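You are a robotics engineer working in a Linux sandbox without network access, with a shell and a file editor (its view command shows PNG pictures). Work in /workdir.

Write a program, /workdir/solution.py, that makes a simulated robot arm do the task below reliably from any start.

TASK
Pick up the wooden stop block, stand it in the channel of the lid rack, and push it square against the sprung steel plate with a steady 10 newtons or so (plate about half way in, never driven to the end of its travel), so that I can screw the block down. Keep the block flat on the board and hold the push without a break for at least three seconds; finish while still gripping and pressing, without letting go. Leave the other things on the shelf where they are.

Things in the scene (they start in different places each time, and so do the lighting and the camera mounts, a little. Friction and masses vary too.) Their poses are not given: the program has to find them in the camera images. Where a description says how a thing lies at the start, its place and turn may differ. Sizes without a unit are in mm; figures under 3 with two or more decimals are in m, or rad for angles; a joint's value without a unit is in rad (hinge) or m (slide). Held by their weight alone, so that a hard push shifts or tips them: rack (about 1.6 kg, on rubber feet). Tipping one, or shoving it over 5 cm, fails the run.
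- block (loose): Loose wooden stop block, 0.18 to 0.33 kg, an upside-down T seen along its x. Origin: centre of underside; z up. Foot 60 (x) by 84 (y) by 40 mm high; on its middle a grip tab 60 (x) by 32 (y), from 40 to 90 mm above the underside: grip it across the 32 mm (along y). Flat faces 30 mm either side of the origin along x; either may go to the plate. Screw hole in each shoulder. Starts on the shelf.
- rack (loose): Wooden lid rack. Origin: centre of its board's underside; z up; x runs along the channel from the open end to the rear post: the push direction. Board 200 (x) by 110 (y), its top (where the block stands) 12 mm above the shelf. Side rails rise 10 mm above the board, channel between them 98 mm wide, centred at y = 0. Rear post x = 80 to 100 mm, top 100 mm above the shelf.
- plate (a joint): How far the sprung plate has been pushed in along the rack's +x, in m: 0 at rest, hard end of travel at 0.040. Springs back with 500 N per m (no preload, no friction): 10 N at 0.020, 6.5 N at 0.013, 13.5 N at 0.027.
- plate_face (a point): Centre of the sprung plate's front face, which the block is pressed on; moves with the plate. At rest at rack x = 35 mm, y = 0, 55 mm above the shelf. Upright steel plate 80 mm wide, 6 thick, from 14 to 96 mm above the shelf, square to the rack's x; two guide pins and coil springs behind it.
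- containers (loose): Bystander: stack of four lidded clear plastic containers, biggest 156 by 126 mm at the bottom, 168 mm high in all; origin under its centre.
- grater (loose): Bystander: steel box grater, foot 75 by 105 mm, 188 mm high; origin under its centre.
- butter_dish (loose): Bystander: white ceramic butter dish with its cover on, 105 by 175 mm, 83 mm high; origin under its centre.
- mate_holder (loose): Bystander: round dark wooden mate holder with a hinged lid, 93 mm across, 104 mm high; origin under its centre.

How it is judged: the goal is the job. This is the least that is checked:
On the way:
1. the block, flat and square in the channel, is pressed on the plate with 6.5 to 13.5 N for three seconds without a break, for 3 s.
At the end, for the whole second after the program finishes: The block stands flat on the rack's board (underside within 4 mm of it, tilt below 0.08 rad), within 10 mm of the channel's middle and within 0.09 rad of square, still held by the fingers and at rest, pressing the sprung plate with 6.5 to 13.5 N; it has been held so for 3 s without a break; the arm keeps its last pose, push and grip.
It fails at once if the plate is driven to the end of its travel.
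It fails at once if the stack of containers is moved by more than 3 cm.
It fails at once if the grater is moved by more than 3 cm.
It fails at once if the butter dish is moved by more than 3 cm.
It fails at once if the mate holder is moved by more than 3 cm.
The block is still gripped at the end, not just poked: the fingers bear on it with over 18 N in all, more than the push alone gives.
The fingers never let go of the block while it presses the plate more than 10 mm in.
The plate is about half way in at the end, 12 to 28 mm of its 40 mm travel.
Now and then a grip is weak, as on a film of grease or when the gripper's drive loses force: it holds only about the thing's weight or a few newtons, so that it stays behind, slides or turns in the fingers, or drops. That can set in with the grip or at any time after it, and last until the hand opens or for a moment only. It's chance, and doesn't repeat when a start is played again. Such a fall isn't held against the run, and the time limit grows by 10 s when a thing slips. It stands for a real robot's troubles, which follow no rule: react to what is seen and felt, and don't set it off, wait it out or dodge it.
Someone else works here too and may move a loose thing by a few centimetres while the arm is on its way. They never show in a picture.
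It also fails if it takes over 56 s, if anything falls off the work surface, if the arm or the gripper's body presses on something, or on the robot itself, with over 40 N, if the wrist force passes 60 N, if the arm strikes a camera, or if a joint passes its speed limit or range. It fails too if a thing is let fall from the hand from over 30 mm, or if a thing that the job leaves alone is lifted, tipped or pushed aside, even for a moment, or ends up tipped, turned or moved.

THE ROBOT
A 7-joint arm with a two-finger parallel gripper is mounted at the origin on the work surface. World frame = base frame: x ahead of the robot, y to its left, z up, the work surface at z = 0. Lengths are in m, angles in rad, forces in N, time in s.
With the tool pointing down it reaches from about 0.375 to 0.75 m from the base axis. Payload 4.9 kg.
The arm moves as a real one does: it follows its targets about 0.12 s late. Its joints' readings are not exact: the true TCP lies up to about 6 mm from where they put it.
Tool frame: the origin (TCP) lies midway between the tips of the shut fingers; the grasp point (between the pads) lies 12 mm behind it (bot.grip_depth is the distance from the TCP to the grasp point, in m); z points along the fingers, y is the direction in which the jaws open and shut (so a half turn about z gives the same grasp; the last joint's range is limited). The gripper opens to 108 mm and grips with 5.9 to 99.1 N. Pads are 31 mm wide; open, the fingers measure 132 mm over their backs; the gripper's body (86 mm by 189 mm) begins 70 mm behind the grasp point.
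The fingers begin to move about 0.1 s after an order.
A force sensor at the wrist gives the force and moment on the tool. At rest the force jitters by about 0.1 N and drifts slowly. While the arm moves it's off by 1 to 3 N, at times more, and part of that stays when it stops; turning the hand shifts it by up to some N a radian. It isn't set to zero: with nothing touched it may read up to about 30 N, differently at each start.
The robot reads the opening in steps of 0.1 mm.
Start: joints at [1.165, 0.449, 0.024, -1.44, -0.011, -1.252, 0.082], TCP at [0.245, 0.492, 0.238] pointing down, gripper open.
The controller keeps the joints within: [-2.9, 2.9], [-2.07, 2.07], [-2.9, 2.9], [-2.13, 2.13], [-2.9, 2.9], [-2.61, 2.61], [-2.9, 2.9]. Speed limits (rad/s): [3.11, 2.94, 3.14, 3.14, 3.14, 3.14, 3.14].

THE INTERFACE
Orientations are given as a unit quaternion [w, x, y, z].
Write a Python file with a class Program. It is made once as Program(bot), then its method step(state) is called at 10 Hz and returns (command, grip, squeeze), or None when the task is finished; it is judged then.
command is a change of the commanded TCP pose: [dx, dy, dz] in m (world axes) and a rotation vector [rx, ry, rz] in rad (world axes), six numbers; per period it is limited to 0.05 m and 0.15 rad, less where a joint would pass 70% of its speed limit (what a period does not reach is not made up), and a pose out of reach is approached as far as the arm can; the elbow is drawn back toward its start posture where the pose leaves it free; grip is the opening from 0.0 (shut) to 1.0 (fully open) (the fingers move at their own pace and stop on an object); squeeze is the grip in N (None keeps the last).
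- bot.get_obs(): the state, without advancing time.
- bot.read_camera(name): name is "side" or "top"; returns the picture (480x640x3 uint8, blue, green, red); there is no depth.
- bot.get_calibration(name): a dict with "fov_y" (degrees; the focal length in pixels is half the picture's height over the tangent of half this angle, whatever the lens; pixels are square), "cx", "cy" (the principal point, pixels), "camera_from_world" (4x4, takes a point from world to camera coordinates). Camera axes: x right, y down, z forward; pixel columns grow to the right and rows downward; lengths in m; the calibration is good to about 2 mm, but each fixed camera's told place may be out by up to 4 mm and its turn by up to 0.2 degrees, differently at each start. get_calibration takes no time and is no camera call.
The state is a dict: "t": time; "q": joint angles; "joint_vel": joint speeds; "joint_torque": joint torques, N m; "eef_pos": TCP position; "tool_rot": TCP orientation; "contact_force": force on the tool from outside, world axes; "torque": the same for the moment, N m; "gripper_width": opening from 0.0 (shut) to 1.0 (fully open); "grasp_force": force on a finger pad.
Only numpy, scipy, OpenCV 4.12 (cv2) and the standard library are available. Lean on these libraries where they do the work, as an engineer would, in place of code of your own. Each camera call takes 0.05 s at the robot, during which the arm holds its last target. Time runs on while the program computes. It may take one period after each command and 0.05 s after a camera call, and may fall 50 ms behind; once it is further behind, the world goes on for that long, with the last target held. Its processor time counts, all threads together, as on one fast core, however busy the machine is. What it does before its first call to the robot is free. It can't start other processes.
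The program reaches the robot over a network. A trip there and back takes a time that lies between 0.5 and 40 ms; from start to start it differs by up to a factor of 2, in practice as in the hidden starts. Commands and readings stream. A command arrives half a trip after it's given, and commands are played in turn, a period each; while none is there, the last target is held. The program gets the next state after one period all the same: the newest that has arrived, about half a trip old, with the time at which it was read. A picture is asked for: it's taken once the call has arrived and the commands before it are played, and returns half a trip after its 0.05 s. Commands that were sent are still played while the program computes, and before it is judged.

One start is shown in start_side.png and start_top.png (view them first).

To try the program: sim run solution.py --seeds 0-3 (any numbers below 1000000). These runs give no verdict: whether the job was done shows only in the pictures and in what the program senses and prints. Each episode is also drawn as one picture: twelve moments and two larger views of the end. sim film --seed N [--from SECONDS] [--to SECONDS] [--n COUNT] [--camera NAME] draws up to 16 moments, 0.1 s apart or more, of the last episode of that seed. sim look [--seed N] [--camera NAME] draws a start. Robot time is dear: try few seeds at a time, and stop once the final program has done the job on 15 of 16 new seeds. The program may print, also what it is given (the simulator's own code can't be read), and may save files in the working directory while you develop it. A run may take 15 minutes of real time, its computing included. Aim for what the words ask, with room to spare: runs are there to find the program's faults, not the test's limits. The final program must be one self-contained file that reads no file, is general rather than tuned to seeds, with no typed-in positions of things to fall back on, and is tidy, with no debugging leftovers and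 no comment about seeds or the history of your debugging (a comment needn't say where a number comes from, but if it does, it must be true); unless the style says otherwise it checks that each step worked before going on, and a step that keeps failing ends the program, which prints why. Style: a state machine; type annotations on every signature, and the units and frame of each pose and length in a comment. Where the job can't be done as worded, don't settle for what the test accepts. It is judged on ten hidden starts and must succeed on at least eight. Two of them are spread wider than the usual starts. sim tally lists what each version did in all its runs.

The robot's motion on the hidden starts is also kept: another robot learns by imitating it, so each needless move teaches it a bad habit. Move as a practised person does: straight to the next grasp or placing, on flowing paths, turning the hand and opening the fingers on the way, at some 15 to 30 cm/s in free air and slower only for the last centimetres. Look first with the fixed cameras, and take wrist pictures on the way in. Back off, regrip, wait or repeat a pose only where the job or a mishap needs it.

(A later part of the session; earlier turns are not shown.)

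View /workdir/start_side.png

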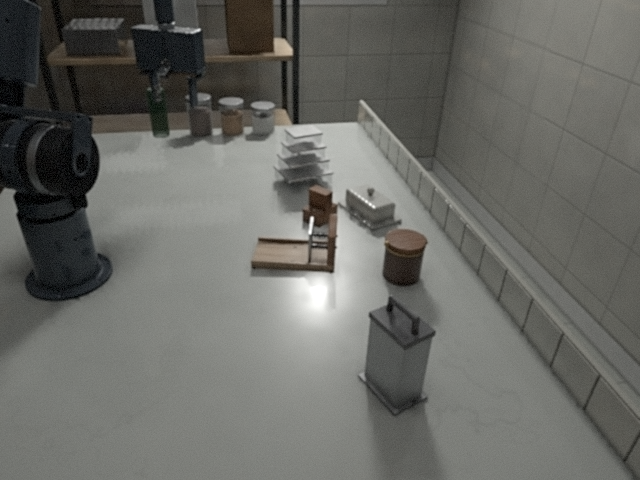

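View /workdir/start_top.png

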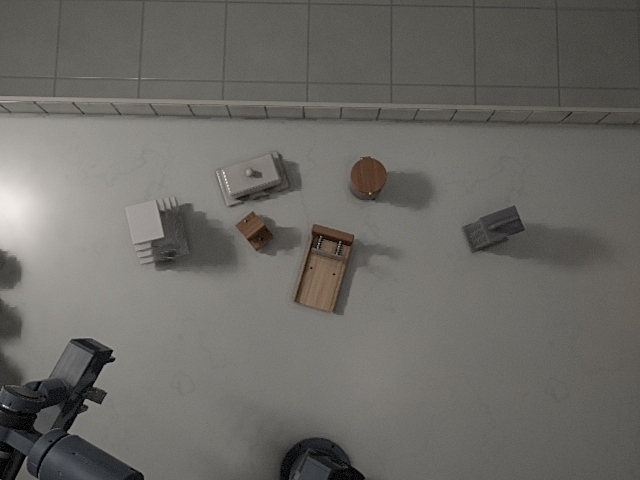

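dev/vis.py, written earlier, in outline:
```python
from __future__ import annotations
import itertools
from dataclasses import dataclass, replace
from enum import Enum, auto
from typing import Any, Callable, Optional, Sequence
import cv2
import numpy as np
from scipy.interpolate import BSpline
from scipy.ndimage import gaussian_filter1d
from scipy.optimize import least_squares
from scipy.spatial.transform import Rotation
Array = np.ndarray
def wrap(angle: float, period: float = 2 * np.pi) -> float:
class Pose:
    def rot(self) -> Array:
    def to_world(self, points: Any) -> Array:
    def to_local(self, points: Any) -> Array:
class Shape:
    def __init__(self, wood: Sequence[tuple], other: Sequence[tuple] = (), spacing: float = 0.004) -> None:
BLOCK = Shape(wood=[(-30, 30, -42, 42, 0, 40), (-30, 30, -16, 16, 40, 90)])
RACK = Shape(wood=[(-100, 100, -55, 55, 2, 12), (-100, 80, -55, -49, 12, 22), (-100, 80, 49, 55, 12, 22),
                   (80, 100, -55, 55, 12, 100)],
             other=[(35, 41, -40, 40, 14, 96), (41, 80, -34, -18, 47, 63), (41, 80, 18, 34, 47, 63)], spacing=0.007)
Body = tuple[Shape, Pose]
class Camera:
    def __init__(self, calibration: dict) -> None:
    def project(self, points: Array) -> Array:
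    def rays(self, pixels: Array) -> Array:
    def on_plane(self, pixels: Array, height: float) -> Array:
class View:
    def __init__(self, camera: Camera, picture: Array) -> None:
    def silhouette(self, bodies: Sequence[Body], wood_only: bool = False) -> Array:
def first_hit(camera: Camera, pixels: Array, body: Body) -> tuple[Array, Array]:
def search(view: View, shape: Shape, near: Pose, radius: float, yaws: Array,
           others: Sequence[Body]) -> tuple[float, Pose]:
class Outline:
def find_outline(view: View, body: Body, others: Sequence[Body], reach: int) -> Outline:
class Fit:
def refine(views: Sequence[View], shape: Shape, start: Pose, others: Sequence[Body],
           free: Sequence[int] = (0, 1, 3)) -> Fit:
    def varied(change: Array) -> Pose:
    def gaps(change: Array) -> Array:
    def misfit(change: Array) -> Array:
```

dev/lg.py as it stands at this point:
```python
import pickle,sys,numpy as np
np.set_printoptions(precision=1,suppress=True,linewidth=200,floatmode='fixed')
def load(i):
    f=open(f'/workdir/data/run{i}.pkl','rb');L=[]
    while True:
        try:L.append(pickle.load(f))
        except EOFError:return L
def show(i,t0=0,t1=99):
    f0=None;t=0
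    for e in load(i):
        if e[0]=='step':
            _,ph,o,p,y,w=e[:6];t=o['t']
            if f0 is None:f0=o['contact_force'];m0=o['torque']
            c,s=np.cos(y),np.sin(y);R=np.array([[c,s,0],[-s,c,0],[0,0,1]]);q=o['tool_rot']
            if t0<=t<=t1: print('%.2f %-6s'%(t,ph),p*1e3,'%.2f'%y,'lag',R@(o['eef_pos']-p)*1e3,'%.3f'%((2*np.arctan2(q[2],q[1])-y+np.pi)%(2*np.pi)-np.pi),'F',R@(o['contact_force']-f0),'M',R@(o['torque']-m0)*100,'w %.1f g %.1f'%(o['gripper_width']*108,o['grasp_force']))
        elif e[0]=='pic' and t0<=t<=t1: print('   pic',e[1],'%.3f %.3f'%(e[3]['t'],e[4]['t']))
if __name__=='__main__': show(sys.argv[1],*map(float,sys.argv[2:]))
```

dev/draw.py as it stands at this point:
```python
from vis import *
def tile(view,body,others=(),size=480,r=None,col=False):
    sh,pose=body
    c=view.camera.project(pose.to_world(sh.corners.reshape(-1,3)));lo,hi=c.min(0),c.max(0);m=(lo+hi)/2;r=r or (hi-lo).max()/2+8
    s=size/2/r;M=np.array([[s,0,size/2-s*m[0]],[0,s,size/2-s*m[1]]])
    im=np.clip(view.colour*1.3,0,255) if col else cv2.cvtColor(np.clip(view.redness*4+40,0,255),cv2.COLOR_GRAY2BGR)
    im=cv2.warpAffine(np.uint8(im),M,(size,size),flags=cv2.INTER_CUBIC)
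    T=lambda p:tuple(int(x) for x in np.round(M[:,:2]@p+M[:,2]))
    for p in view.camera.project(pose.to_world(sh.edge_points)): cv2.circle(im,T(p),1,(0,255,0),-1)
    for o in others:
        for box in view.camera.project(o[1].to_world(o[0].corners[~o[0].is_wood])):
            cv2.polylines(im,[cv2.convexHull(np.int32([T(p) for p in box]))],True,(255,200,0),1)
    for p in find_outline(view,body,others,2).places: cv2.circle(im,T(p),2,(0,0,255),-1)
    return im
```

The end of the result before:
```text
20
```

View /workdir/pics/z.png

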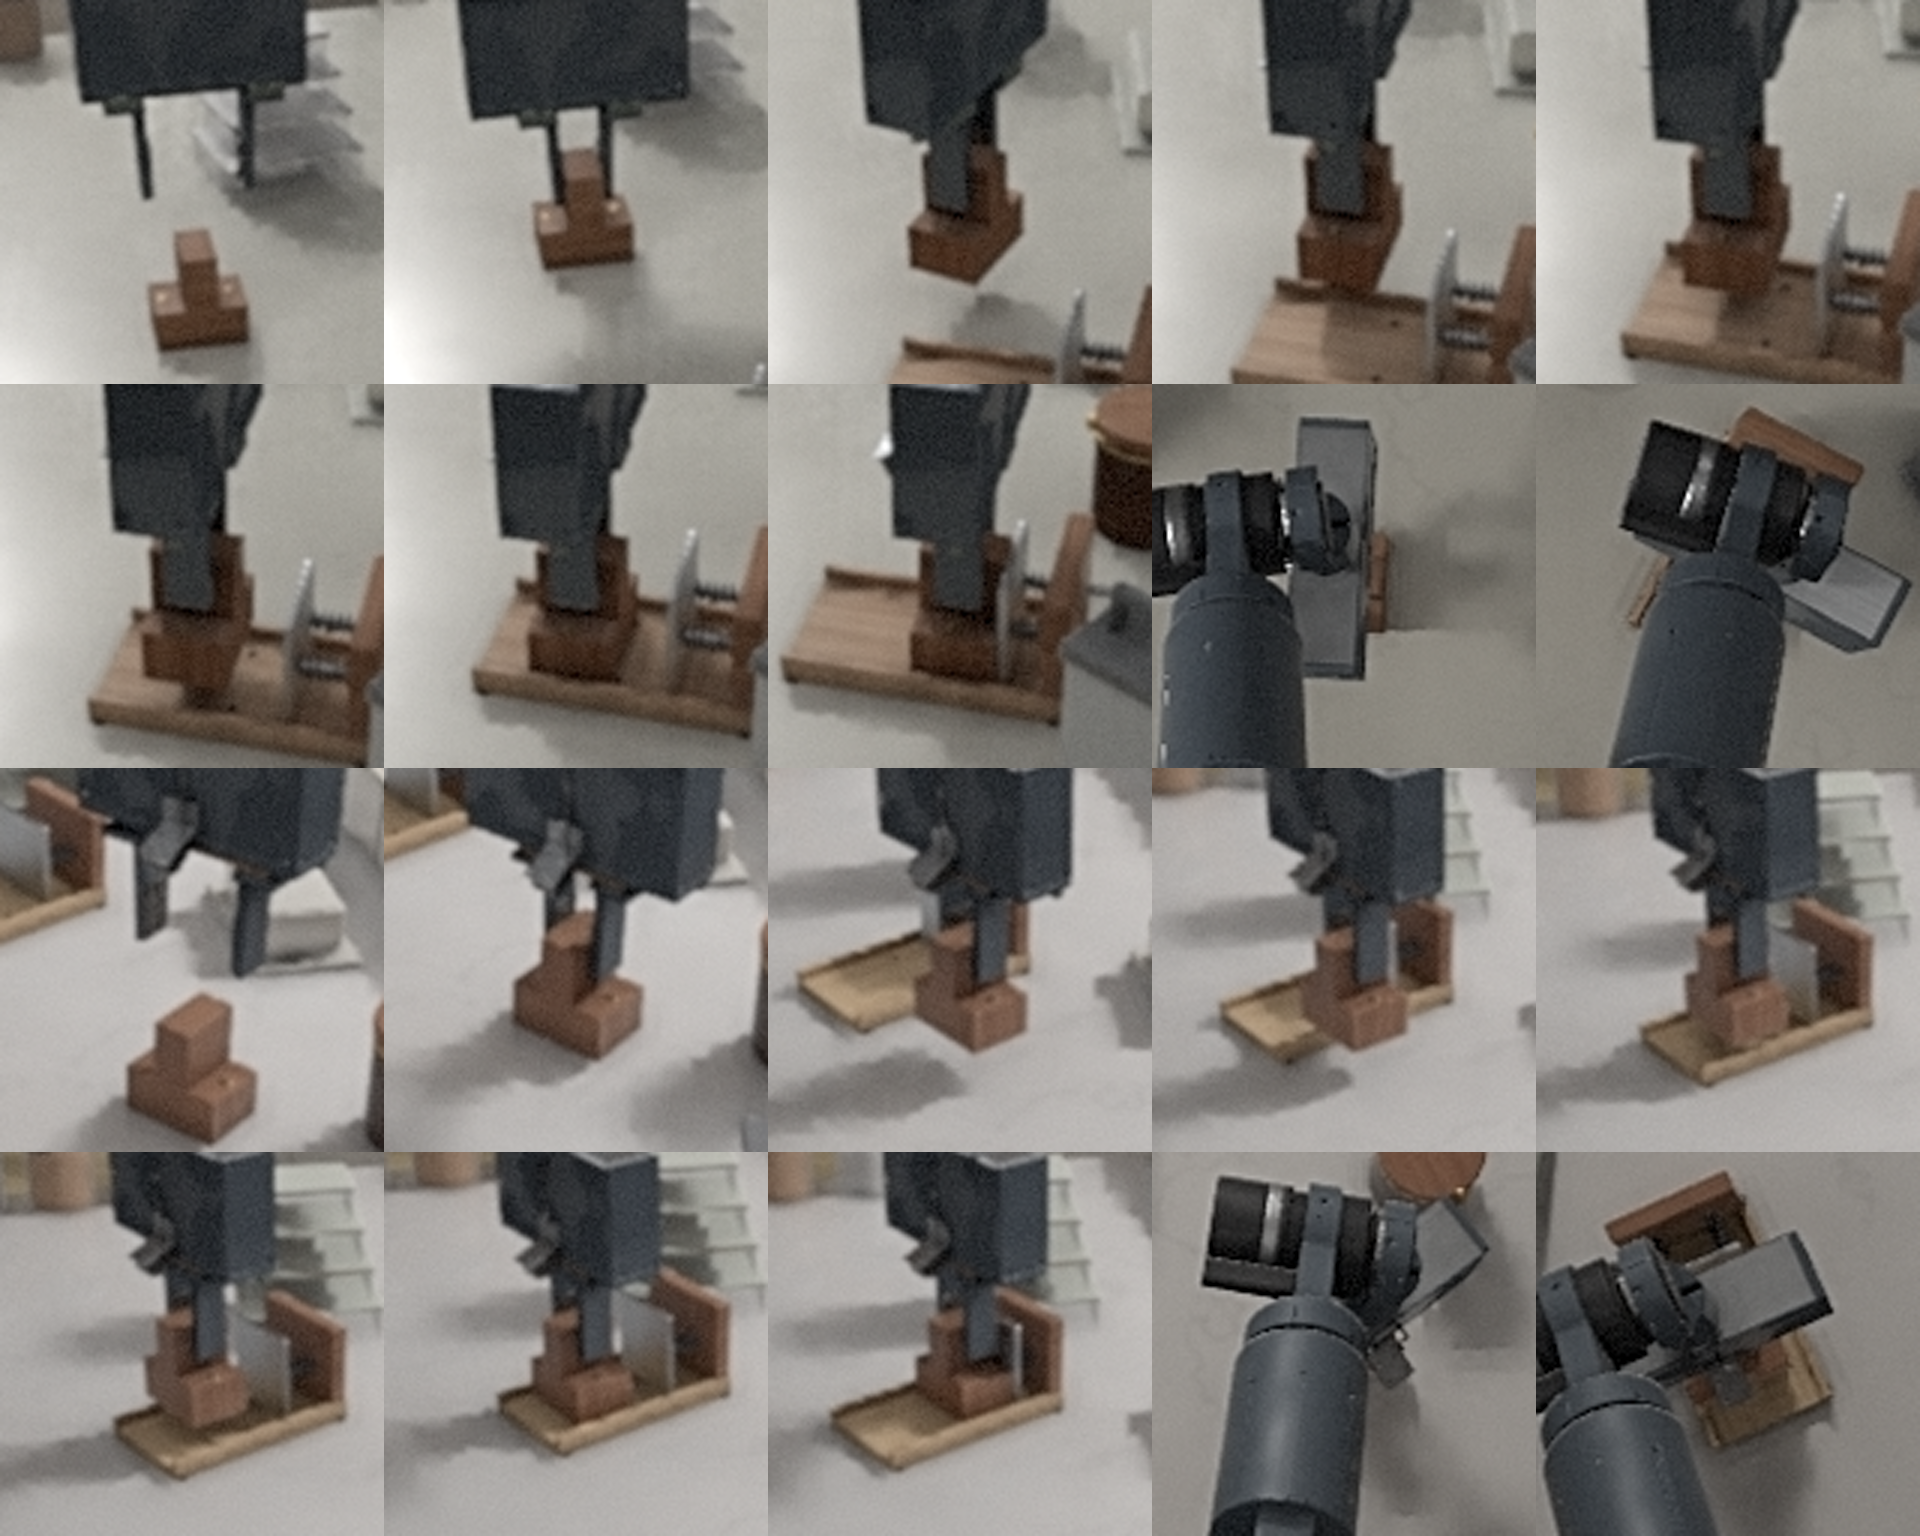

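```bash
cd /workdir; cat > dev/pics2.py <<'E'
import sys,pickle;sys.path.insert(0,'dev')
from vis import *
from lg import load
np.set_printoptions(precision=2,suppress=True,linewidth=200)
def col(v,pose,pts):
    u=np.int32(v.camera.project(pose.to_world(np.array(pts)/1e3))+.5);c=v.colour[u[:,1],u[:,0]];return np.median(c[:,2]-c[:,1]),np.median(c[:,1]-c[:,0])
board=[(x,y,12) for x in range(-80,10,10) for y in (-20,0,20)]
blk=[(x,y,z) for x in (-15,0,15) for y in (-10,0,10) for z in (20,40,60)]
for i in range(16):
    d=pickle.load(open(f'data/{i}.pkl','rb'))
    V=[View(Camera(d['cal_'+c]),d[c][0]) for c in('top','side')]
    r=survey(V[0],RACK,np.radians(np.arange(0,360,10)),[])[0][1]
    b=survey(V[0],BLOCK,np.radians(np.arange(0,180,15)),[(RACK,r)])[0][1]
    a=np.array([col(V[1],r,board),col(V[1],b,blk)]);print(i,a.ravel(),a[:,0]/a[:,1])
T=[]
for i in (0,1,2):
  L=load(i);cam={c:Camera(v) for c,v in L[0][1].items()};est=[e for e in L if e[0]=='est'][0];r=Pose(est[1],est[2])
  P=[e for e in L if e[0]=='pic' and e[1]=='side'];a,b=col(View(cam['side'],P[0][2]),r,board)
  for e in P[5:]:
    u=np.int32(cam[e[1]].project(e[4]['eef_pos']));x,y=u;c=View(cam['side'],e[2]).colour
    h=(c[...,2]-c[...,1])-a/b*(c[...,1]-c[...,0])
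    T.append(cv2.resize(np.uint8(np.clip(h*10+80,0,255))[y-64:y+64,x-64:x+64],(384,384),interpolation=cv2.INTER_CUBIC))
cv2.imwrite('pics/z.png',np.vstack([np.hstack(T[k:k+5]) for k in range(0,15,5)]))
E
python3 dev/pics2.py; python3 dev/lg.py 2 4 9 | cut -c1-150 | head -50
```

View /workdir/pics/z.png

```text
0 [15.43 11.13 18.49 11.23] [1.39 1.65]
1 [13.30 16.65 18.32  9.28] [0.80 1.97]
2 [ 9.08 16.23 15.58 11.84] [0.56 1.32]
3 [12.48 10.31 10.98  6.40] [1.21 1.72]
4 [11.11  8.64  7.75  3.20] [1.29 2.42]
5 [17.70 19.31 12.66  7.64] [0.92 1.66]
6 [19.26 17.97 16.48 11.45] [1.07 1.44]
7 [15.50 15.97  9.87  5.63] [0.97 1.75]
8 [7.79 7.12 7.85 3.60] [1.09 2.18]
9 [13.96 10.69  8.85  4.67] [1.31 1.89]
10 [10.72  6.85  7.68  3.66] [1.57 2.10]
11 [11.04 10.20  6.74  3.80] [1.08 1.77]
12 [13.43 16.15 17.30 10.84] [0.83 1.60]
13 [15.52 17.03 13.72  7.96] [0.91 1.72]
14 [12.18 18.53 12.12  7.64] [0.66 1.59]
15 [14.22 13.87 14.22  7.85] [1.03 1.81]
4.06 carry  [468.4 276.2  70.8] 0.79 lag [  4.6  10.1 -16.7] 0.011 F [ 0.1 -0.4 -3.4] M [ 1.5 -3.4  0.3] w 32.0 g 60.0
4.16 carry  [475.3 258.3  79.1] 0.76 lag [ 10.1  27.4 -22.3] 0.043 F [-0.8  1.5 -3.8] M [11.1 -3.1 -0.1] w 32.0 g 60.0
4.26 carry  [483.0 238.4  84.2] 0.70 lag [ 14.2  43.7 -19.3] 0.092 F [ 1.3  1.0 -3.4] M [24.0 -7.9  1.0] w 32.0 g 60.0
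4.36 carry  [490.9 218.1  87.4] 0.63 lag [ 14.4  52.1 -12.6] 0.142 F [-0.9  1.7 -3.2] M [15.5 -9.2  1.3] w 32.0 g 60.0
4.46 carry  [498.8 197.7  89.5] 0.55 lag [10.5 53.8 -7.3] 0.181 F [-0.1  1.3 -2.1] M [ 1.0 -4.9  1.0] w 32.0 g 60.0
4.56 carry  [506.7 177.2  90.8] 0.45 lag [ 5.2 54.0 -4.5] 0.212 F [ 0.9 -0.1 -3.6] M [-1.5 -3.9  2.6] w 32.0 g 60.0
4.66 carry  [514.7 156.7  91.6] 0.35 lag [-0.7 54.6 -3.0] 0.238 F [-0.1  0.1 -1.9] M [ 1.0 -4.3  1.0] w 32.0 g 60.0
4.76 carry  [522.6 136.2  92.0] 0.24 lag [-6.4 54.5 -1.2] 0.257 F [ 0.8  0.1 -2.3] M [ 4.2 -7.8  2.9] w 32.0 g 60.0
4.86 carry  [530.5 115.6  92.0] 0.14 lag [-12.3  53.6   0.0] 0.268 F [ 0.8 -0.2 -4.1] M [ 3.3 -7.3  2.3] w 32.0 g 60.0
4.96 carry  [537.9  94.9  92.0] 0.03 lag [-17.5  52.1   0.6] 0.271 F [-1.3 -0.3 -3.9] M [ 5.1 -9.5  1.3] w 32.0 g 60.0
5.06 carry  [544.7  74.0  92.0] -0.07 lag [-21.7  50.5   0.8] 0.266 F [-0.5 -0.4 -3.8] M [  6.7 -11.0   1.3] w 32.0 g 60.0
5.16 carry  [550.8  52.9  92.0] -0.17 lag [-24.9  49.0   0.7] 0.253 F [-0.5 -0.9 -3.3] M [  6.9 -11.8   3.2] w 32.0 g 60.0
5.26 carry  [556.2  31.5  92.0] -0.25 lag [-27.4  47.7   0.7] 0.232 F [ 0.7  0.6 -2.1] M [  8.9 -12.2   2.9] w 32.0 g 60.0
5.36 carry  [560.6  10.0  92.0] -0.32 lag [-28.8  46.8   0.6] 0.203 F [-0.2  0.7 -3.8] M [  9.6 -14.5   2.0] w 32.0 g 60.0
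5.46 carry  [564.1 -11.8  92.0] -0.37 lag [-29.2  46.5   0.6] 0.166 F [-0.4 -0.9 -3.3] M [ 11.5 -14.0   3.8] w 32.0 g 60.0
   pic side 5.558 5.650
5.56 carry  [566.4 -33.6  92.0] -0.40 lag [-28.5  47.0   0.6] 0.122 F [-2.0  0.5 -2.7] M [ 11.5 -15.1   3.7] w 32.0 g 60.0
5.75 carry  [567.4 -55.6  92.0] -0.41 lag [-20.2  37.7   0.3] 0.041 F [ 0.6 -0.6 -3.3] M [  4.8 -18.9   3.7] w 32.0 g 60.0
5.85 carry  [566.9 -76.8  92.0] -0.41 lag [-23.0  48.8   0.5] 0.023 F [-1.0  0.6 -2.9] M [28.2 -5.6  4.2] w 32.0 g 60.0
   pic side 5.950 6.042
5.95 carry  [565.4 -94.7  92.0] -0.41 lag [-19.3  49.0   0.5] 0.008 F [-0.4 -0.0 -3.8] M [ 15.4 -17.1   4.3] w 32.0 g 60.0
6.14 carry  [ 563.2 -109.2   92.0] -0.41 lag [-9.8 31.4  0.4] -0.005 F [-0.1 -1.1 -3.1] M [ -1.5 -18.5   4.3] w 32.0 g 60.0
6.24 carry  [ 561.0 -120.3   92.0] -0.41 lag [-9.2 34.3 -0.0] 0.001 F [-0.6  0.5 -3.1] M [ 26.5 -10.0   4.6] w 32.0 g 60.0
6.34 carry  [ 559.2 -127.8   92.0] -0.41 lag [-6.4 28.2 -0.7] 0.002 F [-0.6  0.9 -3.5] M [  9.8 -17.3   3.5] w 32.0 g 60.0
   pic side 6.442 6.533
6.44 carry  [ 558.2 -131.7   92.0] -0.41 lag [-3.3 18.5 -0.4] -0.000 F [ 0.4 -0.1 -2.8] M [  1.2 -18.0   4.6] w 32.0 g 60.0
6.63 carry  [ 557.1 -135.5   92.0] -0.41 lag [-1.1  8.3  0.1] -0.002 F [-0.3 -0.9 -3.1] M [  4.4 -15.2   4.2] w 32.0 g 60.0
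6.73 carry  [ 555.9 -139.3   92.0] -0.41 lag [-1.2 10.3  0.1] 0.000 F [ 0.4  0.6 -3.4] M [ 14.1 -14.2   4.6] w 32.0 g 60.0
6.83 carry  [ 555.1 -141.7   92.0] -0.41 lag [-1.1  9.7 -0.1] 0.002 F [ 0.3  0.3 -2.9] M [ 11.4 -15.1   5.0] w 32.0 g 60.0
6.93 carry  [ 555.1 -141.7   92.0] -0.41 lag [-0.6  5.4  0.0] 0.001 F [ 0.1 -0.1 -2.6] M [  8.5 -14.9   3.6] w 32.0 g 60.0
7.03 carry  [ 555.1 -141.7   92.0] -0.41 lag [-0.1  1.6  0.1] -0.000 F [-0.2 -0.3 -2.9] M [  5.7 -16.0   4.5] w 32.0 g 60.0
7.13 carry  [ 555.1 -141.7   92.0] -0.41 lag [ 0.1 -0.0  0.1] -0.000 F [ 0.0 -0.4 -3.0] M [  4.8 -15.3   4.4] w 32.0 g 60.0
7.23 carry  [ 555.1 -141.7   92.0] -0.41 lag [0.1 0.1 0.1] 0.000 F [-0.2 -0.2 -2.9] M [ 10.4 -15.3   3.7] w 32.0 g 60.0
   pic side 7.333 7.433
   pic top 7.433 7.517
7.33 down   [ 555.1 -141.7   88.0] -0.41 lag [0.0 0.3 4.0] 0.001 F [-0.3 -0.1 -3.1] M [ 10.6 -16.4   4.9] w 32.0 g 60.0
7.62 down   [ 555.1 -141.7   84.0] -0.41 lag [0.1 0.0 8.1] -0.000 F [-0.2 -0.3 -2.7] M [ 10.1 -13.4   3.2] w 32.0 g 60.0
7.72 down   [ 555.1 -141.7   80.0] -0.41 lag [ 0.6  0.0 10.8] -0.000 F [ 0.1 -0.3 -3.0] M [ 10.3 -16.0   5.2] w 32.0 g 60.0
7.82 down   [ 555.1 -141.7   76.0] -0.41 lag [ 0.4  0.3 11.0] 0.000 F [-0.5 -0.4 -2.5] M [ 11.7 -15.1   5.7] w 32.0 g 60.0
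7.92 down   [ 555.1 -141.7   72.0] -0.41 lag [ 0.1  0.2 10.5] 0.000 F [-0.1 -0.6 -2.9] M [  9.3 -14.7   5.9] w 32.0 g 60.0
8.02 down   [ 555.1 -141.7   71.0] -0.41 lag [ 0.1 -0.0  7.2] -0.000 F [ 0.0 -0.3 -2.5] M [  8.8 -14.7   4.7] w 32.0 g 60.0
8.12 down   [ 555.1 -141.7   70.0] -0.41 lag [ 0.0 -0.1  4.2] -0.000 F [ 0.2  0.0 -2.5] M [ 11.5 -15.8   4.8] w 32.0 g 60.0
8.22 down   [ 555.1 -141.7   69.0] -0.41 lag [-0.2 -0.1  2.5] -0.000 F [-0.3 -0.4 -3.3] M [  9.7 -14.6   5.5] w 32.0 g 60.0
8.32 down   [ 555.1 -141.7   68.0] -0.41 lag [0.0 0.0 2.5] -0.000 F [-0.1 -0.1 -3.0] M [ 10.1 -14.7   5.2] w 32.0 g 60.0
8.42 down   [ 555.1 -141.7   67.0] -0.41 lag [0.1 0.0 2.6] -0.000 F [ 0.2 -0.3 -3.0] M [ 10.5 -14.5   5.2] w 32.0 g 60.0
8.52 down   [ 555.1 -141.7   66.0] -0.41 lag [0.2 0.0 2.8] -0.000 F [ 0.2 -0.4 -2.9] M [  8.7 -15.7   4.6] w 32.0 g 60.0
8.62 down   [ 555.1 -141.7   65.0] -0.41 lag [0.1 0.0 2.8] -0.000 F [-0.0 -0.5 -3.3] M [ 10.4 -16.0   5.2] w 32.0 g 60.0
8.72 down   [ 555.1 -141.7   64.0] -0.41 lag [0.1 0.0 2.7] -0.000 F [ 0.1 -0.3 -3.3] M [  9.5 -14.6   4.6] w 32.0 g 60.0
8.82 down   [ 555.1 -141.7   64.0] -0.41 lag [0.1 0.1 1.9] -0.000 F [-3.4  1.7 14.1] M [10.2 60.0 -2.4] w 32.0 g 60.0
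8.92 down   [ 555.1 -141.7   64.0] -0.41 lag [0.3 0.1 1.9] 0.000 F [-6.5  2.5 26.8] M [ 12.5 119.0  -3.8] w 32.0 g 60.0
```

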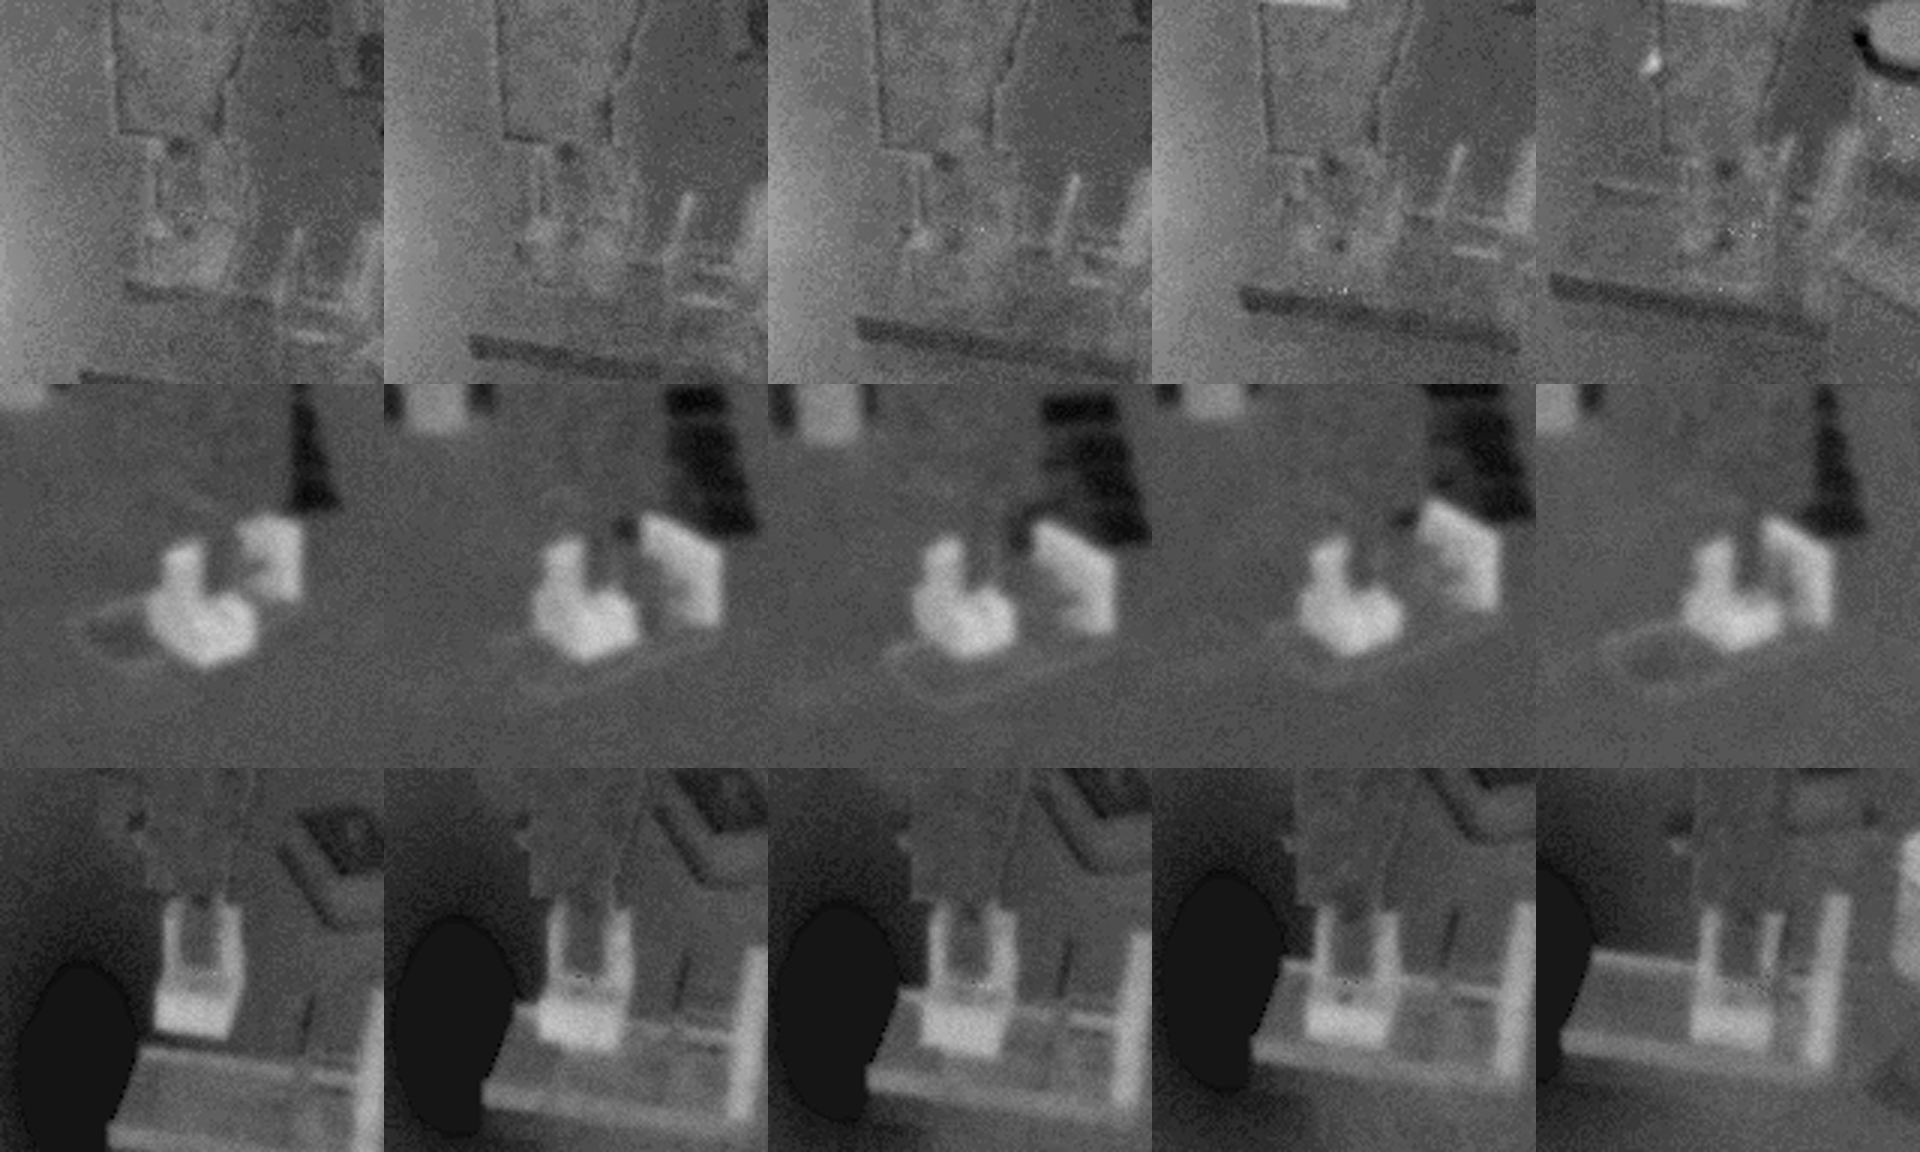

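```bash
cd /workdir; cat > dev/t4.py <<'E'
import sys,pickle,time;sys.path.insert(0,'dev')
from vis import *
from lg import load
from draw import tile
np.set_printoptions(precision=1,suppress=True,linewidth=200,floatmode='fixed')
def hand_shape(w):
    h=w*500
    return Shape([],[(-17,17,h,h+13,-2,82),(-17,17,-h-13,-h,-2,82),(-40,40,-97,97,80,200),(-20,20,-h-32,h+32,70,82)])
def hp(o): q=o['tool_rot'];return np.r_[o['eef_pos'],wrap(2*np.arctan2(q[2],q[1]))]
T=[]
for i in (0,1,2):
  L=load(i);cam={c:Camera(v) for c,v in L[0][1].items()};est=[e for e in L if e[0]=='est'][0];r=Pose(est[1],est[2]);b=Pose(est[3],est[4])
  P=[e for e in L if e[0]=='pic' and e[1]=='side']
  v=View(cam['side'],P[0][2]);r=refine([v],RACK,r,[(BLOCK,b)]).pose;b0=refine([v],BLOCK,b,[(RACK,r)]).pose
  print('run',i,'side-top',(b0.pos-b.pos)*1e3,'rack',r.pos*1e3)
  for k,e in enumerate(P[1:]):
    v=View(cam['side'],e[2]);a,c=e[3],e[4];u=(c['t']-.05-a['t'])/(c['t']-a['t']);h=hp(a)*(1-u)+hp(c)*u;H=Pose(h[:3],h[3]);hand=(hand_shape(c['gripper_width']*.108),H)
    st=b0 if k<2 else Pose(H.pos-[0,0,.054],H.yaw)
    t=time.process_time();sc,st2=search(v,BLOCK,st,.04 if k<2 else .02,[st.yaw],[hand,(RACK,r)])
    f=refine([v],BLOCK,st2,[hand,(RACK,r)],(0,1,3) if k<3 else (0,1));t=time.process_time()-t
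    rf=refine([v],RACK,r,[hand,(BLOCK,f.pose)])
    print(k,e[5],'mv',(hp(c)-hp(a))[:3]*1e3,'in rack',r.to_local(H.pos)*1e3,'sc %.2f'%sc,'off',(f.pose.pos-st.pos)*1e3,'%.1f m %.0f sh %.2f'%(np.degrees(f.pose.yaw-st.yaw),f.matched,f.share),'| rack',(rf.pose.pos-r.pos)[:2]*1e3,'%.1f m %.0f sh %.2f'%(np.degrees(rf.pose.yaw-r.yaw),rf.matched,rf.share),'%.0fms'%(t*1e3))
    if k in(2,3,4,6,8): T.append(tile(v,(BLOCK,f.pose),[hand],384,45,True))
cv2.imwrite('pics/z.png',np.vstack([np.hstack(T[k:k+5]) for k in range(0,15,5)]))
E
OMP_NUM_THREADS=1 python3 dev/t4.py
```

View /workdir/pics/z.png

```text
run 0 side-top [-1.5 -3.9  0.0] rack [ 540.5 -243.5    0.0]
0 reach mv [ 5.6 -7.9 -1.5] in rack [-261.2  349.1  206.2] sc 0.84 off [-0.0 -0.1  0.0] 0.2 m 141 sh 0.99 | rack [ 0.2 -0.1] 0.1 m 231 sh 0.78 10ms
1 reach mv [-0.1  0.2 -9.6] in rack [-187.3  316.6  141.6] sc 0.84 off [-0.1  0.1  0.0] 0.2 m 141 sh 0.99 | rack [-0.0 -0.1] 0.1 m 238 sh 0.80 10ms
2 close mv [ 0.0  0.0 -0.0] in rack [-187.1  316.3   54.0] sc 0.69 off [ 1.9 -4.3 -0.0] 1.1 m 103 sh 0.97 | rack [0.2 0.1] 0.1 m 229 sh 0.77 10ms
3 carry mv [ -0.9 -15.7  -0.2] in rack [-81.2 155.5  93.0] sc 0.57 off [ 1.8 -6.2 -0.0] 0.0 m 112 sh 0.97 | rack [ 0.2 -0.0] 0.1 m 227 sh 0.77 9ms
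4 carry mv [ -3.1 -14.8  -0.0] in rack [-50.4  77.9  93.8] sc 0.49 off [ 1.4 -6.7 -0.0] 0.0 m 97 sh 1.00 | rack [-1.0 -0.4] 0.2 m 214 sh 0.80 9ms
5 carry mv [-3.3 -8.9 -0.3] in rack [-39.9  30.8  92.5] sc 0.27 off [ 0.9 -6.9  0.0] 0.0 m 68 sh 1.00 | rack [-1.5 -0.8] 0.1 m 212 sh 0.80 9ms
6 carry mv [0.1 0.1 0.0] in rack [-36.4   3.7  92.0] sc 0.15 off [ 0.9 -7.1  0.0] 0.0 m 49 sh 1.00 | rack [-1.4 -0.8] 0.2 m 206 sh 0.79 10ms
7 down mv [-0.0 -0.0 -0.0] in rack [-36.0   3.8  66.1] sc 0.12 off [ -4.3 -28.9  -0.0] 0.0 m 41 sh 0.76 | rack [-1.3 -0.8] 0.0 m 175 sh 0.76 10ms
8 hold mv [ 0.0 -0.0  0.0] in rack [16.4  4.1 65.7] sc 0.08 off [-12.7 -22.5   0.0] 0.0 m 36 sh 0.85 | rack [-0.9 -0.2] -0.1 m 187 sh 0.77 13ms
run 1 side-top [-0.9 -8.5  0.0] rack [537.0 224.3   0.0]
0 reach mv [ 12.4 -19.3  -3.4] in rack [ -66.6 -253.4  203.5] sc 0.89 off [0.1 0.1 0.0] -0.1 m 159 sh 1.00 | rack [-0.8 -0.2] 0.5 m 188 sh 0.98 12ms
1 reach mv [  0.1  -0.3 -17.6] in rack [ -53.7 -351.9  138.8] sc 0.89 off [0.1 0.0 0.0] -0.1 m 159 sh 1.00 | rack [ 0.1 -0.3] 0.1 m 172 sh 1.00 10ms
2 close mv [ 0.0  0.0 -0.0] in rack [ -52.4 -351.1   54.0] sc 0.64 off [-1.4 -7.9 -0.0] 0.3 m 116 sh 0.93 | rack [ 0.9 -0.3] 0.1 m 141 sh 1.00 11ms
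3 carry mv [-6.9 16.9  0.0] in rack [ -43.6 -150.4   93.4] sc 0.42 off [-1.8 -3.6  0.0] 0.0 m 72 sh 0.98 | rack [-0.3 -0.2] 0.1 m 115 sh 1.00 9ms
4 carry mv [-6.5 17.3  0.2] in rack [-40.2 -86.2  92.8] sc 0.18 off [ 0.4 -2.7  0.0] 0.0 m 48 sh 0.79 | rack [-0.8 -0.1] -0.4 m 122 sh 1.00 9ms
5 carry mv [-3.1  8.3 -0.0] in rack [-35.0 -17.1  92.1] sc 0.17 off [-1.5  2.5 -0.0] 0.0 m 47 sh 0.82 | rack [-0.5 -0.5] 0.4 m 160 sh 0.99 9ms
6 carry mv [ 0.0 -0.2 -0.0] in rack [-33.0   9.2  92.0] sc 0.26 off [-0.9 -1.8 -0.0] 0.0 m 52 sh 0.85 | rack [-0.3 -1.4] 0.4 m 162 sh 0.95 9ms
7 down mv [-0.0  0.0 -0.0] in rack [-32.6   9.0  66.7] sc 0.15 off [ -3.1 -41.9   0.0] 0.0 m 30 sh 0.40 | rack [-0.5 -1.5] 0.6 m 127 sh 0.93 10ms
8 hold mv [-0.0  0.0 -0.0] in rack [25.1  8.0 66.4] sc 0.15 off [ -0.7 -34.6   0.0] 0.0 m 38 sh 0.64 | rack [-0.6 -0.9] 0.6 m 145 sh 1.00 9ms
run 2 side-top [3.4 3.0 0.0] rack [ 592.8 -153.0    0.0]
0 reach mv [ 18.1 -17.7  -3.6] in rack [-379.5  386.7  213.4] sc 0.79 off [ 0.1 -0.2  0.0] 0.3 m 126 sh 0.99 | rack [-0.1 -0.2] -0.1 m 341 sh 1.00 10ms
1 reach mv [  0.2  -0.8 -20.8] in rack [-289.1  354.1  144.6] sc 0.81 off [16.6 -9.0  0.0] 1.0 m 126 sh 0.98 | rack [-0.1  0.0] -0.1 m 341 sh 1.00 10ms
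2 close mv [0.1 0.0 0.1] in rack [-290.2  354.2   53.9] sc 0.54 off [ 8.4  4.8 -0.0] 1.5 m 92 sh 0.97 | rack [-0.1  0.1] -0.2 m 341 sh 1.00 10ms
3 carry mv [  3.6 -19.8  -0.0] in rack [-94.5 138.8  92.5] sc 0.46 off [9.0 5.4 0.0] 0.0 m 83 sh 0.99 | rack [-0.1  0.1] -0.2 m 341 sh 1.00 10ms
4 carry mv [  0.3 -20.4  -0.0] in rack [-63.3  83.5  92.4] sc 0.48 off [ 8.6  5.3 -0.0] 0.0 m 93 sh 0.98 | rack [-0.1 -0.2] 0.0 m 343 sh 1.00 9ms
5 carry mv [-2.0 -9.4  0.3] in rack [-42.6  20.4  91.7] sc 0.24 off [ 8.2  2.6 -0.0] 0.0 m 47 sh 1.00 | rack [-0.2 -0.3] -0.1 m 312 sh 1.00 9ms
6 carry mv [-0.0 -0.0  0.0] in rack [-39.0  -4.1  92.0] sc 0.15 off [7.3 1.1 0.0] 0.0 m 48 sh 0.98 | rack [-0.1 -0.2] -0.0 m 309 sh 1.00 11ms
7 down mv [0.0 0.0 0.0] in rack [-38.5  -4.4  65.8] sc 0.12 off [  1.7 -24.8   0.0] 0.0 m 49 sh 0.91 | rack [-0.1 -0.2] -0.1 m 281 sh 1.00 9ms
8 hold mv [ 0.0 -0.0  0.0] in rack [18.9 -5.4 65.5] sc 0.09 off [ -2.7 -25.2  -0.0] 0.0 m 38 sh 0.67 | rack [ 0.5 -0.2] -0.1 m 297 sh 1.00 10ms
```

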